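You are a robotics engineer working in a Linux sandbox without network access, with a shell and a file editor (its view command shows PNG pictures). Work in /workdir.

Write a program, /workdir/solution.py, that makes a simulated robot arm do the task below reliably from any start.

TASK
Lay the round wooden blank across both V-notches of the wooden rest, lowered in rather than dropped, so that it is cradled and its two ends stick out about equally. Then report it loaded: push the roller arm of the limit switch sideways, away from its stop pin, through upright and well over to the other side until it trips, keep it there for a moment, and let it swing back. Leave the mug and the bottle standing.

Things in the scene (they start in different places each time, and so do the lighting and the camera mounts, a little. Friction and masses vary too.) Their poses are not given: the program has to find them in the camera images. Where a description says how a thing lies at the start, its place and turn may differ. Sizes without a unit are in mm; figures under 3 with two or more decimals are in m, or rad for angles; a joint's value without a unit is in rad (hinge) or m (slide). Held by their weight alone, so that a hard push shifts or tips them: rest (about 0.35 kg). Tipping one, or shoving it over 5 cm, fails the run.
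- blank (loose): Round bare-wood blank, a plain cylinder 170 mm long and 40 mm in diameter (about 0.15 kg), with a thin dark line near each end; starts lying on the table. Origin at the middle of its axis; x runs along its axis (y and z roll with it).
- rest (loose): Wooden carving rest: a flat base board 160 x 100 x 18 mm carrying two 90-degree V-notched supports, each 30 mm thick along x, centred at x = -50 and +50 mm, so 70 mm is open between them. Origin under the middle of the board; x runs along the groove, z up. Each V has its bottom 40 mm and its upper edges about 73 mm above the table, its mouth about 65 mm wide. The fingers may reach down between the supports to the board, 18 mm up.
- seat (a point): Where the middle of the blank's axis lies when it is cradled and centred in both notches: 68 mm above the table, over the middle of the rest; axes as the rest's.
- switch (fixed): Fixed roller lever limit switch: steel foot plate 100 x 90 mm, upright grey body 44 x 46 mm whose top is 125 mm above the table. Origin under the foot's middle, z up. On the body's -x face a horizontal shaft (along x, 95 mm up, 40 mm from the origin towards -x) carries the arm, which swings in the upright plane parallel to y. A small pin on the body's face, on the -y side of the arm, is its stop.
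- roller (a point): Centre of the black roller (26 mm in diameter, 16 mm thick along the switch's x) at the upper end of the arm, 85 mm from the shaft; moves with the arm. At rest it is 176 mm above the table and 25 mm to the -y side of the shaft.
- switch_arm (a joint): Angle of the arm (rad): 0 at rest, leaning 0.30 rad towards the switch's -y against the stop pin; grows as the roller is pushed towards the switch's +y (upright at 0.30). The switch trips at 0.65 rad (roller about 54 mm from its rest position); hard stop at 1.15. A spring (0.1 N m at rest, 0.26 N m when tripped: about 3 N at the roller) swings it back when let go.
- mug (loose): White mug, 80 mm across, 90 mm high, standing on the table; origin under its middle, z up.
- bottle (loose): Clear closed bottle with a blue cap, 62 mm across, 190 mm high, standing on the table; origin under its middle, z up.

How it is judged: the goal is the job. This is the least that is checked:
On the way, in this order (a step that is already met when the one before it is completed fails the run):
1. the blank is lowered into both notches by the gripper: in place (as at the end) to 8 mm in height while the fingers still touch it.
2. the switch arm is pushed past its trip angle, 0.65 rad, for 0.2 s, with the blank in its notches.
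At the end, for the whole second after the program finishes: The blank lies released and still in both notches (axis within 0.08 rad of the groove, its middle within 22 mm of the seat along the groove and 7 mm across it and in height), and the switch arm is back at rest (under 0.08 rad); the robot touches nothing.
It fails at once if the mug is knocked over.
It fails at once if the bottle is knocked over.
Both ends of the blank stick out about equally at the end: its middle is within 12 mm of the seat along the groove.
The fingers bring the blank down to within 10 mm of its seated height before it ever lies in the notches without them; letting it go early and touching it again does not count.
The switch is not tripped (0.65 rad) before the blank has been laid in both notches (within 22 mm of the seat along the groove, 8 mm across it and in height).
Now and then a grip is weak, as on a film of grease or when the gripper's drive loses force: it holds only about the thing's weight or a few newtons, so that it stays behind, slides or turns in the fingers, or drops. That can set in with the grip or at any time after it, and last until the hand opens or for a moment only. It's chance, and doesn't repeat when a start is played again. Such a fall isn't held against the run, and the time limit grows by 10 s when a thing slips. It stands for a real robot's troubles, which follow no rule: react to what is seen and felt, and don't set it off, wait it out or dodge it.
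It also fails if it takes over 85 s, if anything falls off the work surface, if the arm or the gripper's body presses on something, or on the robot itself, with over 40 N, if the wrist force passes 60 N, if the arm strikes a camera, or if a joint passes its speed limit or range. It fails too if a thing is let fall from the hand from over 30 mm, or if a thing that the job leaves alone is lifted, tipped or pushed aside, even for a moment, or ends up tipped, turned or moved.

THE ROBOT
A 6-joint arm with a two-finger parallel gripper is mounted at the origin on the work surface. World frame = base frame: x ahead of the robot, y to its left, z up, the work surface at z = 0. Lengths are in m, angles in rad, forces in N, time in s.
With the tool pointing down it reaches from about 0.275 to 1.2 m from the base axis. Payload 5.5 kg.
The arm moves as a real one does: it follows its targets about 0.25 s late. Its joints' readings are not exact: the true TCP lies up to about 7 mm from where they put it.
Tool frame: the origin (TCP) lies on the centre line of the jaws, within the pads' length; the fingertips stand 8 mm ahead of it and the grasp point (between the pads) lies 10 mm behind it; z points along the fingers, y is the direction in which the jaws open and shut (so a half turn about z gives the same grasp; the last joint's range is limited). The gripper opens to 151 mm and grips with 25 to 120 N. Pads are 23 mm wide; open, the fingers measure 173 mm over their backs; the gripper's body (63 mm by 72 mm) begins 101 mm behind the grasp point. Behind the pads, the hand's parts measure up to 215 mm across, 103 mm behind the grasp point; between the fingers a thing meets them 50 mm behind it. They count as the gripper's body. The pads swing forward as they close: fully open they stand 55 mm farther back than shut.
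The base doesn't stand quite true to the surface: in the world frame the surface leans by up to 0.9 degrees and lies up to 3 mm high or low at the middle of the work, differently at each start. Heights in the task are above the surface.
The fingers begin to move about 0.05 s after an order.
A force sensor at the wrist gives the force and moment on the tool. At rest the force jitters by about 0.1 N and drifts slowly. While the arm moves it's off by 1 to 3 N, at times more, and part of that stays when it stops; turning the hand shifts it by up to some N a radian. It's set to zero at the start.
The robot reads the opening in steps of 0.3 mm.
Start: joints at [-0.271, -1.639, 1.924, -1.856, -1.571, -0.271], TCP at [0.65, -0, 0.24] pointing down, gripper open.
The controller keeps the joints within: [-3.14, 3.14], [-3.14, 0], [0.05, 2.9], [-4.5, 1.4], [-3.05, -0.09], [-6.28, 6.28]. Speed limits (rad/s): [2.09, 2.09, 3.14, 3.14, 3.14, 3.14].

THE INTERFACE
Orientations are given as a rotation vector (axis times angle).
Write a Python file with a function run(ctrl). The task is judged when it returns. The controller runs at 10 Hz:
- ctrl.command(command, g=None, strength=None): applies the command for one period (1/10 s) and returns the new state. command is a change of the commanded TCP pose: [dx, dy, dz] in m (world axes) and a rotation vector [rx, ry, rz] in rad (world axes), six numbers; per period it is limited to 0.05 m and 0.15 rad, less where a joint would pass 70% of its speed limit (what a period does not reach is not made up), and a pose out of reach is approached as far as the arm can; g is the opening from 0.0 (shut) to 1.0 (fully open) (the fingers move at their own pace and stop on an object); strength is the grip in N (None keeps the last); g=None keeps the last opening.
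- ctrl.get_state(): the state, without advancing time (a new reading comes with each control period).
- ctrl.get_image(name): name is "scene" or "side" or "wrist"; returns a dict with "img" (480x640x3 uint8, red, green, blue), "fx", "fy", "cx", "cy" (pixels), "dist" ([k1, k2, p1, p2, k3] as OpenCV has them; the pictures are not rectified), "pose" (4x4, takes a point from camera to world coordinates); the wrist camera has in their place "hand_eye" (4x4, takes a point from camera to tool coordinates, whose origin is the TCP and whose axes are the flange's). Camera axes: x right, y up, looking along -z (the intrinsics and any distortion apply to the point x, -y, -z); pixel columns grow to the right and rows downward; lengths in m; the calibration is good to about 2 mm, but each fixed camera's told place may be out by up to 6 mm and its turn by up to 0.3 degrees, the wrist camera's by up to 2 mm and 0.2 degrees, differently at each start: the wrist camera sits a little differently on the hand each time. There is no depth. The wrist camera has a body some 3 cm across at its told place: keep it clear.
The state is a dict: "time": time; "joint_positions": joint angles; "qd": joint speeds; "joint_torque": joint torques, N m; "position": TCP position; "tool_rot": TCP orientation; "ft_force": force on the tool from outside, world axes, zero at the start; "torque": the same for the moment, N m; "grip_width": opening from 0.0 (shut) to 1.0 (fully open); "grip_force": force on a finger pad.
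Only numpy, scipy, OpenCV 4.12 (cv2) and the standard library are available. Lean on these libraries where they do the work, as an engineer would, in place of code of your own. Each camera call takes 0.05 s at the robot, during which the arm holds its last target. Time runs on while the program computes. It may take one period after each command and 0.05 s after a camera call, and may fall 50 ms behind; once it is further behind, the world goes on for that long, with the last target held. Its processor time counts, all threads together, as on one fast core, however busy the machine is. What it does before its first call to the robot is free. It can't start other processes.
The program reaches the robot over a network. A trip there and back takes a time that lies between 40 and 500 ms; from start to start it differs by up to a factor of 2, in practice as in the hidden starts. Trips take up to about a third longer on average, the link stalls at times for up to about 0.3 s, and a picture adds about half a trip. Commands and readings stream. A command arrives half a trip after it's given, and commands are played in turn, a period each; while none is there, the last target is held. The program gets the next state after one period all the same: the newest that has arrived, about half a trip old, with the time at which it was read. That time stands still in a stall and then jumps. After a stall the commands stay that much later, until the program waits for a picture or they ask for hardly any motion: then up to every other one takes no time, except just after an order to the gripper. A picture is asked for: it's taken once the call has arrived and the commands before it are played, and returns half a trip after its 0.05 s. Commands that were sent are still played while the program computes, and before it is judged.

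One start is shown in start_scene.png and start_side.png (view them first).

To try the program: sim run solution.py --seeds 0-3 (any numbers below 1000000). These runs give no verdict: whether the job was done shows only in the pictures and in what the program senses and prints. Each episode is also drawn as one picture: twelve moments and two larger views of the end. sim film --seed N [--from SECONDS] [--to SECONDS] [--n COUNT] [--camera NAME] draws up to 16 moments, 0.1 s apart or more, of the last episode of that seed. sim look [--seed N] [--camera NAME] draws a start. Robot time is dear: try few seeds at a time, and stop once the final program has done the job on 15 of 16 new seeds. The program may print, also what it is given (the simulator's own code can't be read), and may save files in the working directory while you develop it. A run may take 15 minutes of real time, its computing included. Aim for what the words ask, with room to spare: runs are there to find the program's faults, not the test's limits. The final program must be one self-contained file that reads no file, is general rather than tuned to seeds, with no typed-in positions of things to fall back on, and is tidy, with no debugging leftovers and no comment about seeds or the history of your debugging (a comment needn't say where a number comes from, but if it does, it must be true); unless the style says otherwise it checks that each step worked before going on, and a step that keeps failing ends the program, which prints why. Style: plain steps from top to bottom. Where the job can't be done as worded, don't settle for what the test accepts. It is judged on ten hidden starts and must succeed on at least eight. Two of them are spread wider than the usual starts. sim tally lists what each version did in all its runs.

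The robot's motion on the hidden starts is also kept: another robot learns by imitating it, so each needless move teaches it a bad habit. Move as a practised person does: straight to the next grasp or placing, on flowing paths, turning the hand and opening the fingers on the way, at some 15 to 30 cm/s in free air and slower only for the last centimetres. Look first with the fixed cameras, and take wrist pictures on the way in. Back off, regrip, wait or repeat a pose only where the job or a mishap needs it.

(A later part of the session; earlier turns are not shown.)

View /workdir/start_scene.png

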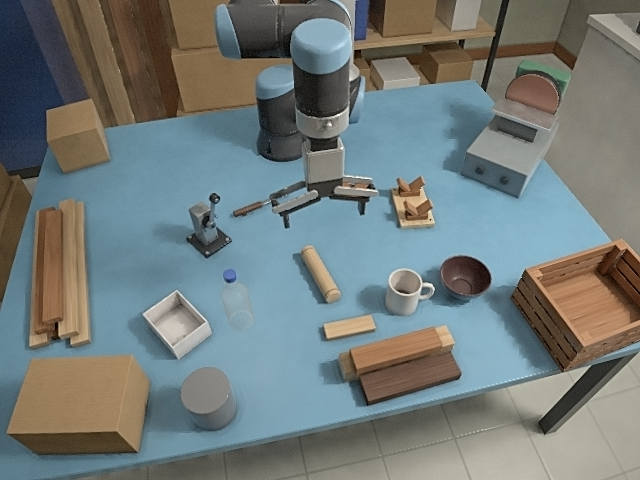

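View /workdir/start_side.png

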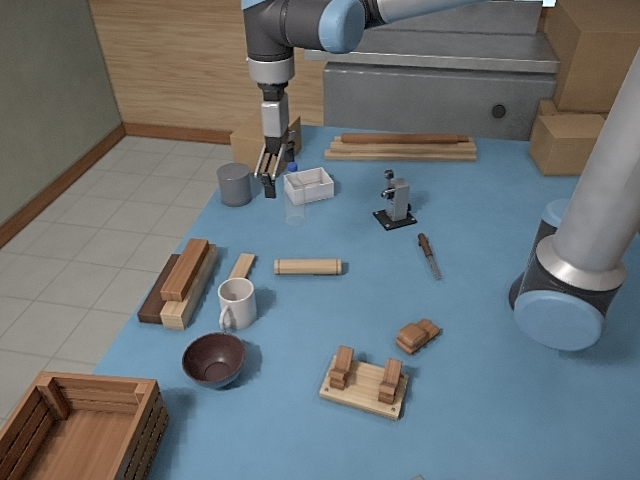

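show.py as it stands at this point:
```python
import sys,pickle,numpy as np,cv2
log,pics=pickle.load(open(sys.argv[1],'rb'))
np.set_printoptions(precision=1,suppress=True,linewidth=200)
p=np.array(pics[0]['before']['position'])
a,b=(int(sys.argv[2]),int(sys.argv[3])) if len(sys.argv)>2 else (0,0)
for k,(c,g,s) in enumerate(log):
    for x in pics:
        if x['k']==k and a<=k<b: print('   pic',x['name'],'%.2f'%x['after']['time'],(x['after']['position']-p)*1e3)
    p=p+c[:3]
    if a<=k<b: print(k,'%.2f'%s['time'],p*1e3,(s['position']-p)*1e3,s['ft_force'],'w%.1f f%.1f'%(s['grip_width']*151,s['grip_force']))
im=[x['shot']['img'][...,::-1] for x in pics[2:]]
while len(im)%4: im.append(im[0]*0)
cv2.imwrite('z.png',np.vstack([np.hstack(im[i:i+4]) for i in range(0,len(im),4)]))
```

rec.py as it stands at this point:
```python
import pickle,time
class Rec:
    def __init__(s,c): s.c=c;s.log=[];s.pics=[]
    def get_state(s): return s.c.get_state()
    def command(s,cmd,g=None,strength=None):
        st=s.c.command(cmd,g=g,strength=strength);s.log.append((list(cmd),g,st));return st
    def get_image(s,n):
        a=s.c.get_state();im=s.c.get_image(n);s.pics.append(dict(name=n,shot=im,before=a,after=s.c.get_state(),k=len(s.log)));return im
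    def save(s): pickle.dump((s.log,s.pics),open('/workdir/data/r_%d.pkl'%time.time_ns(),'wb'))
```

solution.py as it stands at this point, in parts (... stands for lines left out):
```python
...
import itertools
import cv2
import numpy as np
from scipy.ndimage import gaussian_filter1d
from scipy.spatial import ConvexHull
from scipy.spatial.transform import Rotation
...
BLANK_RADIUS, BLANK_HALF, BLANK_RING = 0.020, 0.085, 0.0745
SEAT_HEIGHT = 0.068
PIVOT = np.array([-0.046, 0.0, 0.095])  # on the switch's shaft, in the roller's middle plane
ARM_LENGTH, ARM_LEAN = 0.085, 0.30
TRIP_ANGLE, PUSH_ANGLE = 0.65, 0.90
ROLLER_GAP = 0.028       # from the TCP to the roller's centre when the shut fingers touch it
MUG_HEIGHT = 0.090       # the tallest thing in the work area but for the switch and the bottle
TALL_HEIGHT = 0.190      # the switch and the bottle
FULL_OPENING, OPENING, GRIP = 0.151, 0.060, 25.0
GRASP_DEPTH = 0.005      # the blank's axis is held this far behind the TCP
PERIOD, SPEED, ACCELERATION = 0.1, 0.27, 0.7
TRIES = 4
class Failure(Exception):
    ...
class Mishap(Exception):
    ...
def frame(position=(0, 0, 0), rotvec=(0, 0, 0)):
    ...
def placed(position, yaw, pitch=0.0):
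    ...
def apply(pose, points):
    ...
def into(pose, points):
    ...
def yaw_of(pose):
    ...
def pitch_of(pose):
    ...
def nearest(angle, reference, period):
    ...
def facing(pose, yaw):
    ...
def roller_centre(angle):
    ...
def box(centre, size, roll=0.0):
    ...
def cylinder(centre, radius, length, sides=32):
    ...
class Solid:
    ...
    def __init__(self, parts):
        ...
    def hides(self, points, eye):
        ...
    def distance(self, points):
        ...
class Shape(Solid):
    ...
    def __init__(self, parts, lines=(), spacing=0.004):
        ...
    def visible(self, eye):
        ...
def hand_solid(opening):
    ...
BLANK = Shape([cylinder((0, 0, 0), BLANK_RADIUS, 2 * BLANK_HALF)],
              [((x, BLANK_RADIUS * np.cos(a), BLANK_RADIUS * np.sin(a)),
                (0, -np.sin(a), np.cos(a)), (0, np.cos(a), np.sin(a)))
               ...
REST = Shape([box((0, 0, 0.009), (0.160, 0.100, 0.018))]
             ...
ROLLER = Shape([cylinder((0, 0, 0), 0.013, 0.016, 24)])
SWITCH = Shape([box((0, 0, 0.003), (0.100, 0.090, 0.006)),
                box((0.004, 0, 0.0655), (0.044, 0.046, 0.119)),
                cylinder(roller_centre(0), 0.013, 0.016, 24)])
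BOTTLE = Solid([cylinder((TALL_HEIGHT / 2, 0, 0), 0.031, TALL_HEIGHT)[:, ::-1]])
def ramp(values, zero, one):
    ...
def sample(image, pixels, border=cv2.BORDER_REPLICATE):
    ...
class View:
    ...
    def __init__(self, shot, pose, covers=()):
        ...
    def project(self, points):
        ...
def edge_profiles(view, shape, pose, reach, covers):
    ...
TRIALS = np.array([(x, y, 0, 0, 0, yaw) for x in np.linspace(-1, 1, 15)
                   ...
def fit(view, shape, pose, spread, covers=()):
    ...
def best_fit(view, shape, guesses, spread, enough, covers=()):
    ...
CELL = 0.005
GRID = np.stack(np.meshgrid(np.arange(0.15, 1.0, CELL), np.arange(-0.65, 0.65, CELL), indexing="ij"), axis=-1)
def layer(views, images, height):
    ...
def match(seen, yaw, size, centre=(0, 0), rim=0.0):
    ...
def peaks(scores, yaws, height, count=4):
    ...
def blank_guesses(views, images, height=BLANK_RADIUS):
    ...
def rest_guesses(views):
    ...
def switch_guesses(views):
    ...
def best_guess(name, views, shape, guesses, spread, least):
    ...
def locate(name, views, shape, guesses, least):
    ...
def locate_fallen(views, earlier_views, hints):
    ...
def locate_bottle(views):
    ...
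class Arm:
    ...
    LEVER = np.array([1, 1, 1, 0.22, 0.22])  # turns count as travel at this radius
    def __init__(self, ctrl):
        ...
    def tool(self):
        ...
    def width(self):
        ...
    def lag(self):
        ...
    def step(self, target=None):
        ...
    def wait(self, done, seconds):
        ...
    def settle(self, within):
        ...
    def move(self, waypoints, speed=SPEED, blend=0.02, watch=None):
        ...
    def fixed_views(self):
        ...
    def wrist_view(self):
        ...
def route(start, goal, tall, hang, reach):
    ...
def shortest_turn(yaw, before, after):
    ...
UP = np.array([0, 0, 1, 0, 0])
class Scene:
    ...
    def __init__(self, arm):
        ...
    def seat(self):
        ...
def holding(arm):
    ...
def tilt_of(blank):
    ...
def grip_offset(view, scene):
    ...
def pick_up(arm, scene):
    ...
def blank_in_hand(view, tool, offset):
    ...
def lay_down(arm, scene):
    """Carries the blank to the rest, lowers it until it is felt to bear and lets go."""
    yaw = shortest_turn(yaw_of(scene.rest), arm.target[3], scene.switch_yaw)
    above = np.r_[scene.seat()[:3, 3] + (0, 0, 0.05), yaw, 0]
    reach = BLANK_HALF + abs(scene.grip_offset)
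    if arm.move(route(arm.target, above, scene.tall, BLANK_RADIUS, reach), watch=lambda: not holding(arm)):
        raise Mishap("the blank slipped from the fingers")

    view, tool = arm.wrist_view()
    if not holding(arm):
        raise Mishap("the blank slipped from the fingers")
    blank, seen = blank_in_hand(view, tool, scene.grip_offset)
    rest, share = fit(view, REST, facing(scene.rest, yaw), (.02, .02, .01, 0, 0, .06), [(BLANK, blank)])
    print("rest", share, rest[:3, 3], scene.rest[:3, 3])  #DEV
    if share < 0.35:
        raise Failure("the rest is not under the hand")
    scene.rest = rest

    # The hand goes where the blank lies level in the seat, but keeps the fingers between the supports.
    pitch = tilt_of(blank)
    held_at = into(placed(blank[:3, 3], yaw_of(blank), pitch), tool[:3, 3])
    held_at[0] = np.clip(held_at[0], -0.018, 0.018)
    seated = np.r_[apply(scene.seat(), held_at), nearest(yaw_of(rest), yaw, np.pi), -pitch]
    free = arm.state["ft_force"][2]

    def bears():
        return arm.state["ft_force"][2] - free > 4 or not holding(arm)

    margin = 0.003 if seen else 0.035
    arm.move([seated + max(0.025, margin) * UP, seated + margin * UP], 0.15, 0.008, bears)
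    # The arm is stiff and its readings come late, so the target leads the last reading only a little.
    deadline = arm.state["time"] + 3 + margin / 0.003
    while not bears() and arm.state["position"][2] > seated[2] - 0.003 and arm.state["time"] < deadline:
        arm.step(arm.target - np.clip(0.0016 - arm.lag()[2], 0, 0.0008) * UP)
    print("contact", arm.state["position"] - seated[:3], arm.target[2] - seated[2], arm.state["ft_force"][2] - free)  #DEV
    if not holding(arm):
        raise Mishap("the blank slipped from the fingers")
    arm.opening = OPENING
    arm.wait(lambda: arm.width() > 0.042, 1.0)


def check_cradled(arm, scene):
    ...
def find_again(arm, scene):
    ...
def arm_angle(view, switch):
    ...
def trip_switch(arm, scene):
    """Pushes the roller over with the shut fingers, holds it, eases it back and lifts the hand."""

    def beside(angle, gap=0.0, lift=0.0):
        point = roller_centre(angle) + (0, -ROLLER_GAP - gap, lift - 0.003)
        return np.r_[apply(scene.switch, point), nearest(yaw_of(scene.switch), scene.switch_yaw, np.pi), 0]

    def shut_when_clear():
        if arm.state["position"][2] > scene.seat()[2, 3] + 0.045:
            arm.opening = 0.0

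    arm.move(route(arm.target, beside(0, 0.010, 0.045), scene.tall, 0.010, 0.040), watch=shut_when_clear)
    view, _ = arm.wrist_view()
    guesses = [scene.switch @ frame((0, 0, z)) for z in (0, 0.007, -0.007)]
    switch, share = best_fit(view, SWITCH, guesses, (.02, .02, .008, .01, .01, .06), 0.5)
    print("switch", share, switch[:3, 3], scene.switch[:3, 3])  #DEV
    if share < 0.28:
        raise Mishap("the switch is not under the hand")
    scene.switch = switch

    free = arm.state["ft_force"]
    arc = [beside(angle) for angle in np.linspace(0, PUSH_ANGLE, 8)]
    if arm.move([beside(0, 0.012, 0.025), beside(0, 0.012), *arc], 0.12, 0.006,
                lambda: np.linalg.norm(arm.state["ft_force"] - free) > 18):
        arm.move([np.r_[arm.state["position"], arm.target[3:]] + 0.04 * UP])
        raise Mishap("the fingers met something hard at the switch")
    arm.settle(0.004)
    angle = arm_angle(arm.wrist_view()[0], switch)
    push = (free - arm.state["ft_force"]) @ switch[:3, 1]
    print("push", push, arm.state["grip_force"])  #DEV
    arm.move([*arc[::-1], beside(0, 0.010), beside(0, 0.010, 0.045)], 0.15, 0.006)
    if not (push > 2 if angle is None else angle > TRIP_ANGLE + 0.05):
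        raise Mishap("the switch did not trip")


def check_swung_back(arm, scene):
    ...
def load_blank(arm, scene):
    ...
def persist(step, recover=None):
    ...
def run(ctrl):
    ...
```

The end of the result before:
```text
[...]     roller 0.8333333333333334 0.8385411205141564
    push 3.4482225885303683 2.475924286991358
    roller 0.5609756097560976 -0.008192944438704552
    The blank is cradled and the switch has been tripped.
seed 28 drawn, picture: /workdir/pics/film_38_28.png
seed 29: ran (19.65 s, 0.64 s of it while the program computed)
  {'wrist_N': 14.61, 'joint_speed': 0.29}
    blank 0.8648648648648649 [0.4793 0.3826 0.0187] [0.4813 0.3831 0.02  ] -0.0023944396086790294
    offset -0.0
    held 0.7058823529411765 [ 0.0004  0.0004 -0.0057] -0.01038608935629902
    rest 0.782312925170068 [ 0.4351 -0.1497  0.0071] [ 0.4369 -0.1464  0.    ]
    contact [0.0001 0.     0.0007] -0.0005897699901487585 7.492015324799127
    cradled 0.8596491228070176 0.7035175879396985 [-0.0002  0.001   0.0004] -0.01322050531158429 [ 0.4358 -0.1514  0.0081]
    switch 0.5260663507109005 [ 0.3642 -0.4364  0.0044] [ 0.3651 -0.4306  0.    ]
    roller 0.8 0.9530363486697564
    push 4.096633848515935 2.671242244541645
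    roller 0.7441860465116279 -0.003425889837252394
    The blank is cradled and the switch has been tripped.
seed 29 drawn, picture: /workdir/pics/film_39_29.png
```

```bash
cd /workdir; python3 show.py data/run8.pkl 36 72 | cut -c1-110; echo;python3 show.py data/run26.pkl 70 200 | cut -c1-110
```

View /workdir/pics/film_32_8.png

```text
36 4.92 [441.6 338.5  19.2] [ 0.1 -0.1 10.8] [ 0.2  0.8 -0.2] w60.1 f0.0
37 5.01 [441.6 338.5  19.2] [-0.  -0.1  6.2] [-0.2  0.1 -0.7] w60.1 f0.0
38 5.12 [441.6 338.5  19.2] [-0.1 -0.1  2.6] [ 0.1  0.2 -0.2] w60.1 f0.0
39 5.22 [441.6 338.5  19.2] [-0.  -0.   1.3] [0.7 0.3 0.1] w60.1 f0.0
40 5.32 [441.6 338.5  19.2] [-0.  -0.   0.6] [ 0.4  0.1 -0.1] w46.9 f0.0
41 5.42 [441.6 338.5  19.2] [0.3 0.1 0.6] [-1.8 -1.4  8.4] w38.8 f24.7
42 5.52 [441.6 338.5  23.7] [ 0.4  0.1 -3.9] [-2.2 -1.6 10.8] w38.8 f25.0
43 5.62 [441.6 338.5  32.7] [  0.4   0.1 -13.1] [1.1 0.1 2.9] w38.6 f26.3
44 5.71 [441.6 338.5  49.2] [ -0.1  -0.  -29.6] [ 0.5 -0.  -1.3] w39.7 f7.0
45 5.83 [441.6 338.5  72.5] [ -0.2  -0.1 -50. ] [ 1.   0.6 -1.3] w39.7 f6.5
46 5.92 [441.6 338.4  98.6] [ -0.2  -0.  -70.2] [ 0.2 -0.3 -0.8] w39.7 f5.7
47 6.02 [441.7 337.4 119.7] [ -0.1   1.1 -80. ] [ 0.7 -0.3  1.5] w34.6 f3.2
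48 6.10 [442.1 333.4 133.5] [ -0.    5.3 -80.1] [-0.4 -0.4 -0.1] w14.8 f0.0
   pic scene 6.36 [  0.9   3.8 -28.3]
   pic side 6.63 [ 0.4  0.7 -4.1]
   pic scene 7.27 [-0.   0.  -0.1]
   pic side 7.51 [-0.  0. -0.]
49 7.96 [441.9 333.7 130.9] [ 0.1 -0.4  2.6] [ 0.5  0.3 -0.5] w0.0 f0.0
50 8.06 [441.7 334.2 122.9] [ 0.3 -0.8 10.6] [ 0.6  0.3 -0.4] w1.4 f0.0
51 8.15 [441.7 334.2 111.6] [ 0.4 -0.8 21.5] [ 0.4 -0.1 -0. ] w15.6 f0.0
52 8.25 [441.7 334.3 104.3] [ 0.4 -0.6 27. ] [ 0.4 -0.1  0. ] w31.6 f0.0
53 8.35 [441.7 334.3 100. ] [ 0.4 -0.3 26.9] [0.8 0.6 0.4] w47.8 f0.0
54 8.44 [441.7 334.3  97.9] [ 0.3 -0.2 22.7] [ 0.3  0.6 -0.1] w59.8 f0.0
55 8.56 [441.7 334.3  97.9] [ 0.1 -0.1 14.2] [-0.4  0.4 -0.3] w60.1 f0.0
56 8.65 [441.7 334.3  97.9] [ 0.  -0.1  8.7] [ 0.4  0.6 -0.2] w60.1 f0.0
   pic wrist 8.95 [-0. -0.  1.]
57 9.04 [441.8 334.6  94.7] [-0.1 -0.4  3.7] [ 0.9  0.5 -0.1] w60.1 f0.0
58 9.15 [441.9 335.5  87.3] [-0.2 -1.2 10.8] [0.8 0.4 0.1] w60.1 f0.0
59 9.24 [442.  336.3  79.7] [-0.2 -2.  17.8] [0.4 0.4 0.3] w60.1 f0.0
60 9.35 [442.1 337.1  72.1] [-0.2 -2.4 23. ] [0.5 0.7 0.5] w60.1 f0.0
61 9.45 [442.2 337.6  64.5] [-0.2 -2.5 26. ] [-0.5  0.4 -0.4] w60.1 f0.0
62 9.54 [442.2 338.   56.9] [-0.1 -2.2 28. ] [-0.4  0.9  0.1] w60.1 f0.0
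63 9.62 [442.2 338.1  49.2] [-0.1 -1.7 30. ] [0.6 0.1 0.4] w60.1 f0.0
64 9.75 [442.2 338.1  41.6] [-0.  -1.  28.6] [1.1 0.2 0.6] w60.1 f0.0
65 9.84 [442.2 338.1  34. ] [ 0.1 -0.6 29.4] [1.2 0.6 0.2] w60.1 f0.0
66 9.94 [442.2 338.1  26.5] [ 0.1 -0.3 29.4] [1.  0.6 0.4] w60.1 f0.0
67 10.05 [442.2 338.1  21.4] [ 0.1 -0.1 26.2] [ 0.6  0.5 -0.4] w60.1 f0.0
68 10.13 [442.2 338.1  19. ] [ 0.1 -0.  22.3] [0.2 0.9 0.1] w60.1 f0.0
69 10.25 [442.2 338.1  19. ] [ 0.1 -0.  14. ] [1.5 0.5 0.4] w60.1 f0.0
70 10.34 [442.2 338.1  19. ] [ 0.  -0.   8.5] [ 1.   0.2 -0.4] w60.1 f0.0
71 10.45 [442.2 338.1  19. ] [-0.1 -0.1  4.1] [ 0.3  0.1 -0.3] w60.1 f0.0

70 8.45 [ 518.2 -372.4   69.9] [0.2 0.6 7.4] [-0.5  0.7 -1.9] w38.6 f25.6
71 8.57 [ 518.2 -372.4   69.9] [-0.   0.4  3.2] [ 0.2  0.  -2.2] w38.6 f25.6
72 8.66 [ 518.2 -372.4   69.9] [-0.1  0.3  1.5] [-0.   0.2 -2. ] w38.6 f25.6
73 8.76 [ 518.2 -372.4   69.9] [-0.1  0.2  0.7] [ 0.2  0.1 -1.8] w38.6 f25.6
74 8.87 [ 518.2 -372.4   69.1] [-0.1  0.2  1. ] [ 0.1  0.1 -1.8] w38.6 f25.6
75 8.96 [ 518.2 -372.4   68.5] [-0.1  0.1  1.4] [-0.1  0.3 -1.7] w38.6 f25.6
76 9.07 [ 518.2 -372.4   68.3] [-0.1  0.1  1.3] [ 0.1  0.3 -1.6] w38.6 f25.6
77 9.16 [ 518.2 -372.4   68. ] [-0.1  0.1  1.2] [-0.   0.5 -1.6] w38.6 f25.6
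78 9.26 [ 518.2 -372.4   67.6] [-0.1  0.1  1.2] [0.1 1.6 0.7] w38.6 f25.8
79 9.36 [ 518.2 -372.4   67.2] [0.  0.1 1.3] [0.6 1.5 0.9] w38.6 f25.8
80 9.47 [ 518.2 -372.4   66.9] [0.1 0.1 1.3] [-1.   2.9  6.5] w38.6 f26.3
81 9.55 [ 518.2 -372.4   66.9] [ 0.2 -0.1  1.3] [-2.   4.  10.3] w38.6 f26.6
82 9.66 [ 518.2 -372.4   66.9] [ 0.3 -0.3  1.1] [ 0. -0.  0.] w41.3 f0.0
83 9.77 [ 518.2 -372.4   66.9] [0.  0.  0.3] [0.2 0.4 0.4] w58.4 f0.0
   pic wrist 10.00 [-0.  0.  0.]
84 10.10 [ 518.2 -372.4   71. ] [-0.   0.  -4.1] [ 0.3  0.2 -0. ] w60.1 f0.0
85 10.19 [ 518.2 -372.4   80.4] [ -0.    0.  -13.5] [ 0.3  0.1 -0.1] w60.1 f0.0
86 10.30 [ 518.2 -372.2   97. ] [ -0.1  -0.2 -29. ] [ 0.7 -0.3 -0.6] w60.1 f0.0
87 10.40 [ 518.4 -370.1  116.3] [ -0.3  -2.1 -45.1] [ 0.3 -1.1 -1.1] w60.1 f0.0
88 10.50 [ 518.9 -364.2  128.7] [ -0.9  -8.  -50.3] [ 0.6 -0.4  0. ] w60.1 f0.0
89 10.60 [ 520.1 -352.3  136.5] [ -1.8 -19.5 -46.2] [ 0.3 -0.4 -0.9] w60.1 f0.0
90 10.70 [ 521.9 -332.4  141.7] [ -3.3 -37.8 -37.2] [-0.1  0.   0.1] w60.1 f0.0
91 10.80 [ 524.4 -307.   146.2] [ -5.1 -58.4 -28.8] [-0.2 -0.8 -1.2] w60.1 f0.0
92 10.89 [ 526.8 -281.1  150.6] [ -6.7 -75.6 -23.8] [-0.3 -1.1  0.3] w60.1 f0.0
93 11.00 [ 529.3 -255.2  155.1] [ -7.4 -85.1 -19.6] [-0.2 -0.3  0.5] w58.4 f0.0
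94 11.10 [ 531.7 -229.3  159.5] [ -7.7 -90.8 -17.9] [ 1.3 -0.8 -1.4] w43.0 f0.0
95 11.19 [ 534.2 -203.4  163.9] [ -8.  -95.6 -17.4] [ 0.8  0.8 -1.7] w28.2 f0.0
96 11.30 [ 536.6 -177.5  168.4] [ -7.8 -94.9 -16.6] [-0.1 -1.  -1.2] w10.9 f0.0
97 11.40 [ 539.1 -151.6  172.8] [ -7.7 -95.6 -16.4] [-1.1 -1.9 -1.4] w0.0 f0.0
98 11.49 [ 541.5 -125.7  177.2] [ -7.9 -98.  -16.7] [ 0.3 -0.7 -0.5] w0.0 f0.0
99 11.58 [544.  -99.9 181.7] [  -8.1 -100.3  -17.1] [-1.4  0.5  1.1] w0.0 f0.0
100 11.69 [546.4 -74.  186.1] [ -7.8 -98.3 -16.7] [ 1.8 -0.1  0.2] w0.0 f0.0
101 11.80 [548.9 -48.1 190.5] [ -7.6 -96.2 -16.4] [ 0.8  1.  -0.2] w0.0 f0.0
102 11.86 [551.3 -22.2 194.9] [  -8.6 -107.   -18.3] [-0.2  0.5  0.5] w0.0 f0.0
103 11.86 [553.8   3.7 199.4] [ -11.1 -132.9  -22.7] [-0.2  0.5  0.5] w0.0 f0.0
104 12.09 [556.2  29.6 203.8] [ -7.8 -98.6 -16.9] [0.4 1.1 0.2] w-0.0 f0.0
105 12.20 [558.7  55.5 208.2] [  -8.3 -101.1  -17.3] [-0.5  1.5 -1.1] w0.0 f0.0
106 12.30 [561.1  81.4 212.7] [  -9.1 -107.5  -18.4] [-0.7 -0.3 -0.8] w0.0 f0.0
107 12.39 [563.6 107.3 217.1] [  -9.7 -113.5  -19.5] [-1.  -0.9 -1.6] w0.0 f0.0
108 12.50 [566.  133.2 221.3] [  -9.6 -113.9  -19.2] [ 1.9 -0.7 -0.4] w0.0 f0.0
109 12.60 [568.5 159.4 224.1] [  -9.6 -115.3  -17.8] [-0.9 -1.5  1. ] w0.0 f0.0
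110 12.69 [571.  185.6 224.9] [  -9.8 -118.4  -14.6] [-1.9 -1.8 -0.2] w0.0 f0.0
111 12.79 [573.5 211.9 225. ] [  -9.8 -119.1  -10.4] [0.4 0.5 0.6] w0.0 f0.0
112 12.89 [575.9 237.6 224.9] [  -9.8 -119.1   -6.4] [-0.8  0.9 -0.8] w0.0 f0.0
113 12.99 [577.8 258.  224.3] [  -9.2 -113.5   -2.7] [0.1 0.9 0.2] w-0.0 f0.0
114 13.10 [579.1 271.6 222.3] [ -7.8 -98.9   1.2] [-0.1  0.7  0.9] w0.0 f0.0
115 13.20 [579.8 279.2 220.2] [ -6.1 -80.6   4.2] [1.6 1.3 0.2] w-0.0 f0.0
116 13.28 [580.2 282.6 219. ] [ -4.6 -63.6   5.6] [ 1.2  1.1 -0.3] w-0.0 f0.0
117 13.40 [580.4 284.9 218.2] [ -2.8 -41.3   5.8] [0.4 0.5 0.1] w-0.0 f0.0
118 13.48 [580.4 284.9 218.2] [ -1.8 -27.9   4.7] [0.5 2.3 0.3] w-0.0 f0.0
119 13.59 [580.4 284.9 218.2] [ -1.  -15.5   3.1] [-0.   1.3  0. ] w-0.0 f0.0
120 13.68 [580.4 284.9 218.2] [-0.6 -9.3  1.9] [-0.5 -0.1 -0.8] w-0.0 f0.0
   pic wrist 13.92 [-0.1 -1.7  0.3]
121 14.01 [580.  284.5 215.2] [ 0.3 -0.5  3.2] [-0.3  0.5 -0.4] w0.0 f0.0
122 14.12 [579.1 283.5 206.3] [ 1.2  1.  11.9] [ 0.3 -0.  -0.2] w0.0 f0.0
123 14.22 [578.4 282.7 195. ] [ 1.9  1.9 22.4] [0.6 0.7 0.3] w0.0 f0.0
124 14.32 [578.3 282.4 183.2] [ 1.8  1.9 30.8] [0.8 0.7 0.1] w-0.0 f0.0
125 14.41 [577.4 279.8 176. ] [ 2.3  4.  32.8] [0.6 0.4 1.2] w0.0 f0.0
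126 14.52 [574.5 271.8 174.6] [ 4.7 11.4 24.9] [-0.2  0.3  0.3] w0.0 f0.0
127 14.62 [570.4 260.7 176.4] [ 8.  21.3 13.2] [ 0.2  0.9 -0.8] w-0.0 f0.0
128 14.72 [566.4 249.6 177.6] [10.7 29.2  5.1] [0.2 0.7 0. ] w-0.0 f0.0
129 14.82 [562.3 238.4 177. ] [12.7 34.9  2.2] [-0.2  0.4 -0.3] w-0.0 f0.0
130 14.93 [558.3 227.3 174.8] [13.6 37.   3.2] [1.5 3.  2.5] w-0.0 f1.4
131 15.00 [554.5 216.7 171. ] [15.1 40.4  6.9] [1.6 2.6 2.3] w-0.0 f1.4
132 15.12 [551.6 208.6 166.9] [13.3 35.4 10.2] [0.4 2.5 3. ] w-0.0 f1.4
133 15.22 [550.  204.3 164.3] [11.4 29.9 11.1] [1.4 3.  3.3] w-0.0 f1.4
134 15.32 [549.4 202.4 163.2] [ 8.2 21.   9.3] [1.5 1.7 2.2] w-0.0 f1.5
135 15.43 [549.4 202.4 163.2] [ 5.2 12.9  6.3] [1.1 2.4 3.4] w-0.0 f1.5
136 15.53 [549.4 202.4 163.2] [3.  7.1 3.7] [2.  2.4 3.1] w-0.0 f1.5
137 15.61 [549.4 202.4 163.2] [1.9 4.1 2.3] [1.8 2.5 2.5] w-0.0 f1.5
138 15.72 [549.4 202.4 163.2] [1.1 2.  1.3] [2.3 2.8 2.6] w-0.0 f1.7
   pic wrist 15.97 [0.6 0.5 0.5]
139 16.07 [550.3 205.1 164.8] [-0.4 -2.2 -1.1] [2.7 3.6 1.4] w-0.0 f2.2
140 16.18 [553.2 213.  169.3] [ -3.3 -10.2  -5.7] [2.6 3.2 1.2] w-0.0 f2.1
141 16.27 [557.7 225.5 174.3] [ -7.6 -21.9 -10.3] [2.9 2.6 0.7] w-0.0 f2.1
142 16.38 [562.4 238.7 177.1] [-11.5 -32.1 -11.6] [ 3.9  3.9 -4.3] w-0.0 f2.4
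143 16.48 [567.3 252.1 177.4] [-14.3 -39.3  -9.2] [ 0.6  4.  -3.4] w-0.0 f2.0
144 16.54 [572.2 265.5 175.6] [-17.3 -47.5  -5.3] [-0.9  2.  -2.7] w-0.0 f1.6
145 16.68 [575.8 275.5 174.9] [-15.2 -42.3  -0.6] [-1.4  2.9 -0.6] w-0.0 f1.0
146 16.78 [577.3 279.8 178.9] [-12.1 -34.4  -3.5] [-1.   2.2 -1.5] w-0.0 f0.7
147 16.88 [577.6 280.7 189.6] [ -8.1 -23.3 -14. ] [-0.7  1.3 -1. ] w-0.0 f0.5
148 16.98 [577.6 280.7 203.3] [ -4.8 -13.8 -26.8] [ 0.1  1.  -0.1] w-0.0 f0.4
149 17.08 [577.6 280.7 212. ] [ -2.6  -7.4 -32.1] [ 0.7  1.2 -0.7] w-0.0 f0.0
150 17.18 [577.6 280.8 216.9] [ -1.4  -4.  -30.5] [0.8 0.3 0.4] w-0.0 f0.0
151 17.27 [577.6 280.8 219. ] [ -0.5  -1.9 -23.4] [0.2 0.4 0.2] w-0.0 f0.0
152 17.38 [577.6 280.8 219. ] [ -0.   -0.9 -14.8] [ 0.7 -0.1 -0.2] w0.0 f0.0
153 17.48 [577.6 280.8 219. ] [ 0.1 -0.4 -8.3] [ 0.1  0.4 -0.1] w0.0 f0.0
```

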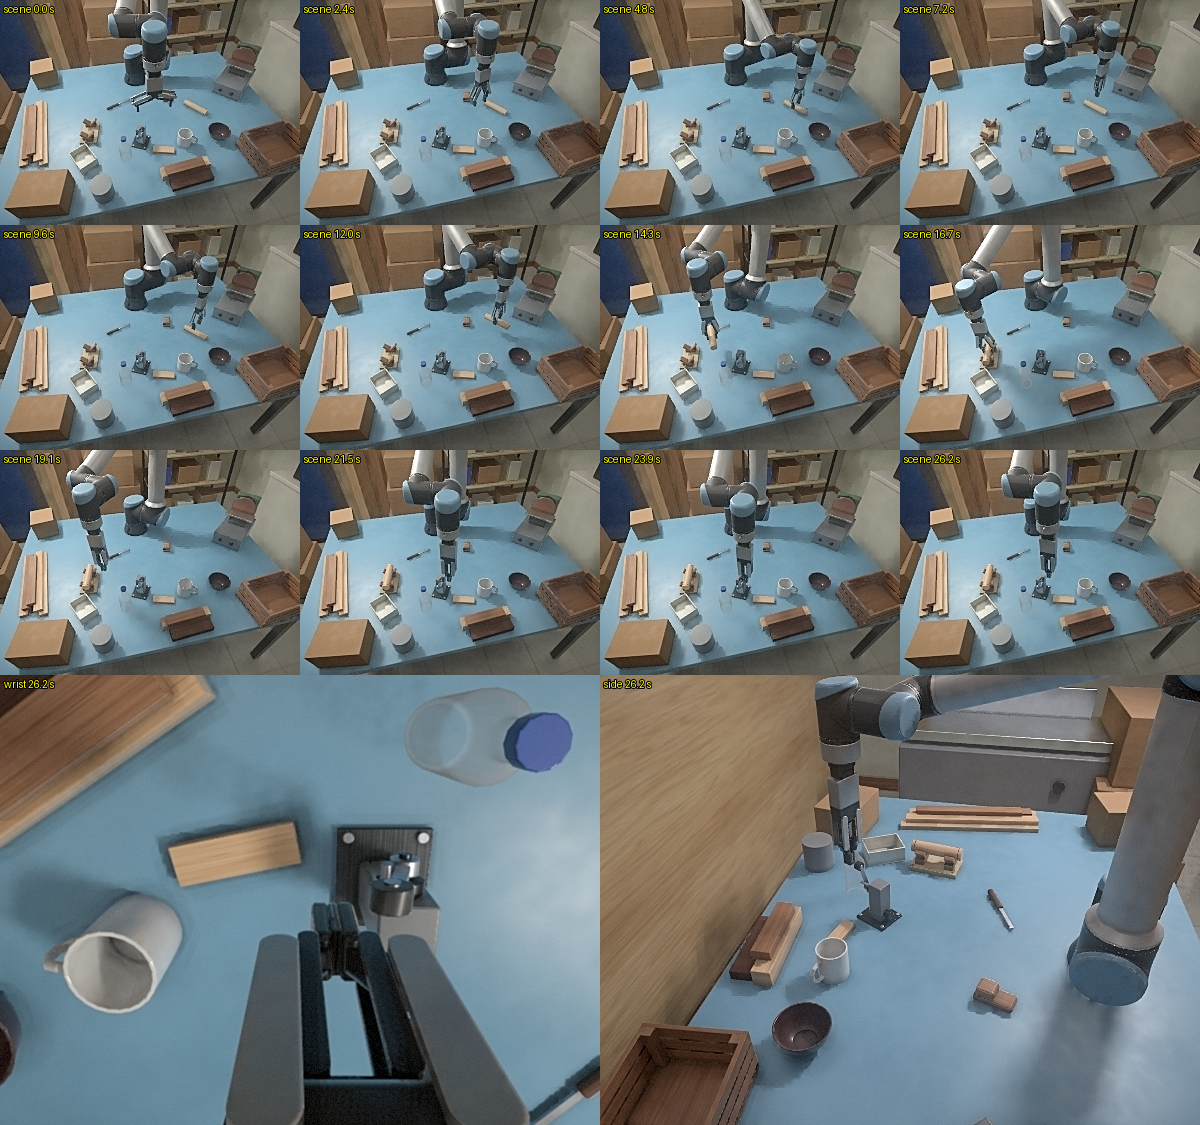

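```bash
cd /workdir; sed -i 's/margin = 0.003 if seen/margin = 0.002 if seen/; s/np.clip(0.0016 - arm/np.clip(0.0018 - arm/; s/beside(0, 0.010), beside(0, 0.010, 0.045)\]/beside(0, 0.014), beside(0, 0.014, 0.045)]/' solution.py
cat > drop.sh <<'E'
#!/bin/bash
# dev: open the fingers for a moment N periods after the first grip
cd /workdir
for a in "$@"; do s=${a%:*}; n=${a#*:}
(cat solution.py; sed "s#r_%d.pkl'%time.time_ns()#run$s.pkl'#" rec.py; cat <<P
class Drop(Rec):
    k=None
    def command(s,cmd,g=None,strength=None):
        if s.k is None and s.log and s.log[-1][2]['grip_force']>15: s.k=0
        if s.k is not None:
            s.k+=1
            if $n<=s.k<$n+2: g=0.32
        return super().command(cmd,g,strength)
_run=run
def run(c):
    np.set_printoptions(precision=4,suppress=True);r=Drop(c)
    try: _run(r)
    finally: r.save()
P
) > data/dev_$s.py; sim run data/dev_$s.py --seeds $s | grep -v '^1 run\|printed:' | sed 's/peaks (.*): //'; done
E
chmod +x drop.sh; ./drop.sh 26:12 25:19
```

```text
seed 26: ran (26.3 s, 1.72 s of it while the program computed)
  {'wrist_N': 17.07, 'joint_speed': 0.23}
    blank 0.9594594594594594 [0.6391 0.0497 0.0217] [0.6417 0.0566 0.02  ] -0.003512180048076777
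    offset -0.0
    Try 1: the blank slipped from the fingers.
    fallen [0.8221 0.9338] [ 0.6186 -0.0153  0.0199] [ 0.6177 -0.0393  0.02  ]
    fallen [0.8642 0.94  ] [ 0.6255 -0.0835  0.0199] [ 0.6252 -0.0886  0.0199]
    fallen [0.8519 0.94  ] [ 0.6278 -0.0886  0.0217] [ 0.6246 -0.0865  0.0216]
    blank 0.9324324324324325 [ 0.6217 -0.096   0.021 ] [ 0.6257 -0.0886  0.0193] 0.010297858394703926
    offset -0.0
    held 0.8611111111111112 [ 0.0008  0.0001 -0.0053] -0.00116224284249883
    rest 0.8633093525179856 [ 0.5185 -0.3723  0.0037] [ 0.5241 -0.3648  0.    ]
    contact [ 0.0001 -0.      0.0007] -0.0009936026407440235 9.551118643031725
    cradled 0.8672566371681416 0.6568627450980392 [-0.0004  0.0003  0.0012] -0.00812679556855834 [ 0.5192 -0.3732  0.0036]
    switch 0.5242718446601942 [ 0.5112  0.2344 -0.005 ] [0.5177 0.2382 0.    ]
    roller 0.8636363636363636 0.8570264131625873
    push 4.82171458801785 2.4620861891889945
    roller 0.6976744186046512 -0.002213876381656099
    The blank is cradled and the switch has been tripped.
seed 26 drawn, picture: /workdir/pics/film_40_26.png
seed 25: ran (27.48 s, 2.52 s of it while the program computed)
  {'wrist_N': 15.64, 'joint_speed': 0.25}
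    blank 0.9121621621621622 [ 0.5378 -0.3727  0.0267] [ 0.5343 -0.373   0.02  ] -0.002188270853629328
    offset -0.0
    Try 1: the blank slipped from the fingers.
    fallen [0.8562 0.44  ] [ 0.5585 -0.1848  0.0449] [ 0.5513 -0.2156  0.0452]
    fallen [0.7516 0.2606] [ 0.6023 -0.3359  0.0449] [ 0.6219 -0.35    0.0449]
    fallen [0.7625 0.3765] [ 0.6021 -0.336   0.0448] [ 0.616  -0.3238  0.0456]
    blank 0.8404907975460123 [ 0.5873 -0.3407  0.029 ] [ 0.6021 -0.336   0.0448] -0.019157097289525436
    offset -0.0
    held 0.8080808080808081 [-0.001  -0.0008 -0.0018] -0.0033469651285300706
    rest 0.7964071856287425 [ 0.5269 -0.0917  0.0045] [ 0.5257 -0.0948  0.    ]
    contact [0.     0.     0.0016] 9.911346276562927e-05 8.03972486527576
    cradled 0.9380530973451328 0.5865384615384616 [-0.0004  0.0001  0.0014] -0.005410675391897519 [ 0.5279 -0.092   0.0047]
    switch 0.5333333333333333 [0.4838 0.1878 0.0016] [0.4829 0.1895 0.    ]
    roller 0.7647058823529411 0.8294148124294876
    push 3.170042712216522 2.402450367808342
    roller 0.6511627906976745 0.005204377978146546
    The blank is cradled and the switch has been tripped.
seed 25 drawn, picture: /workdir/pics/film_41_25.png
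```

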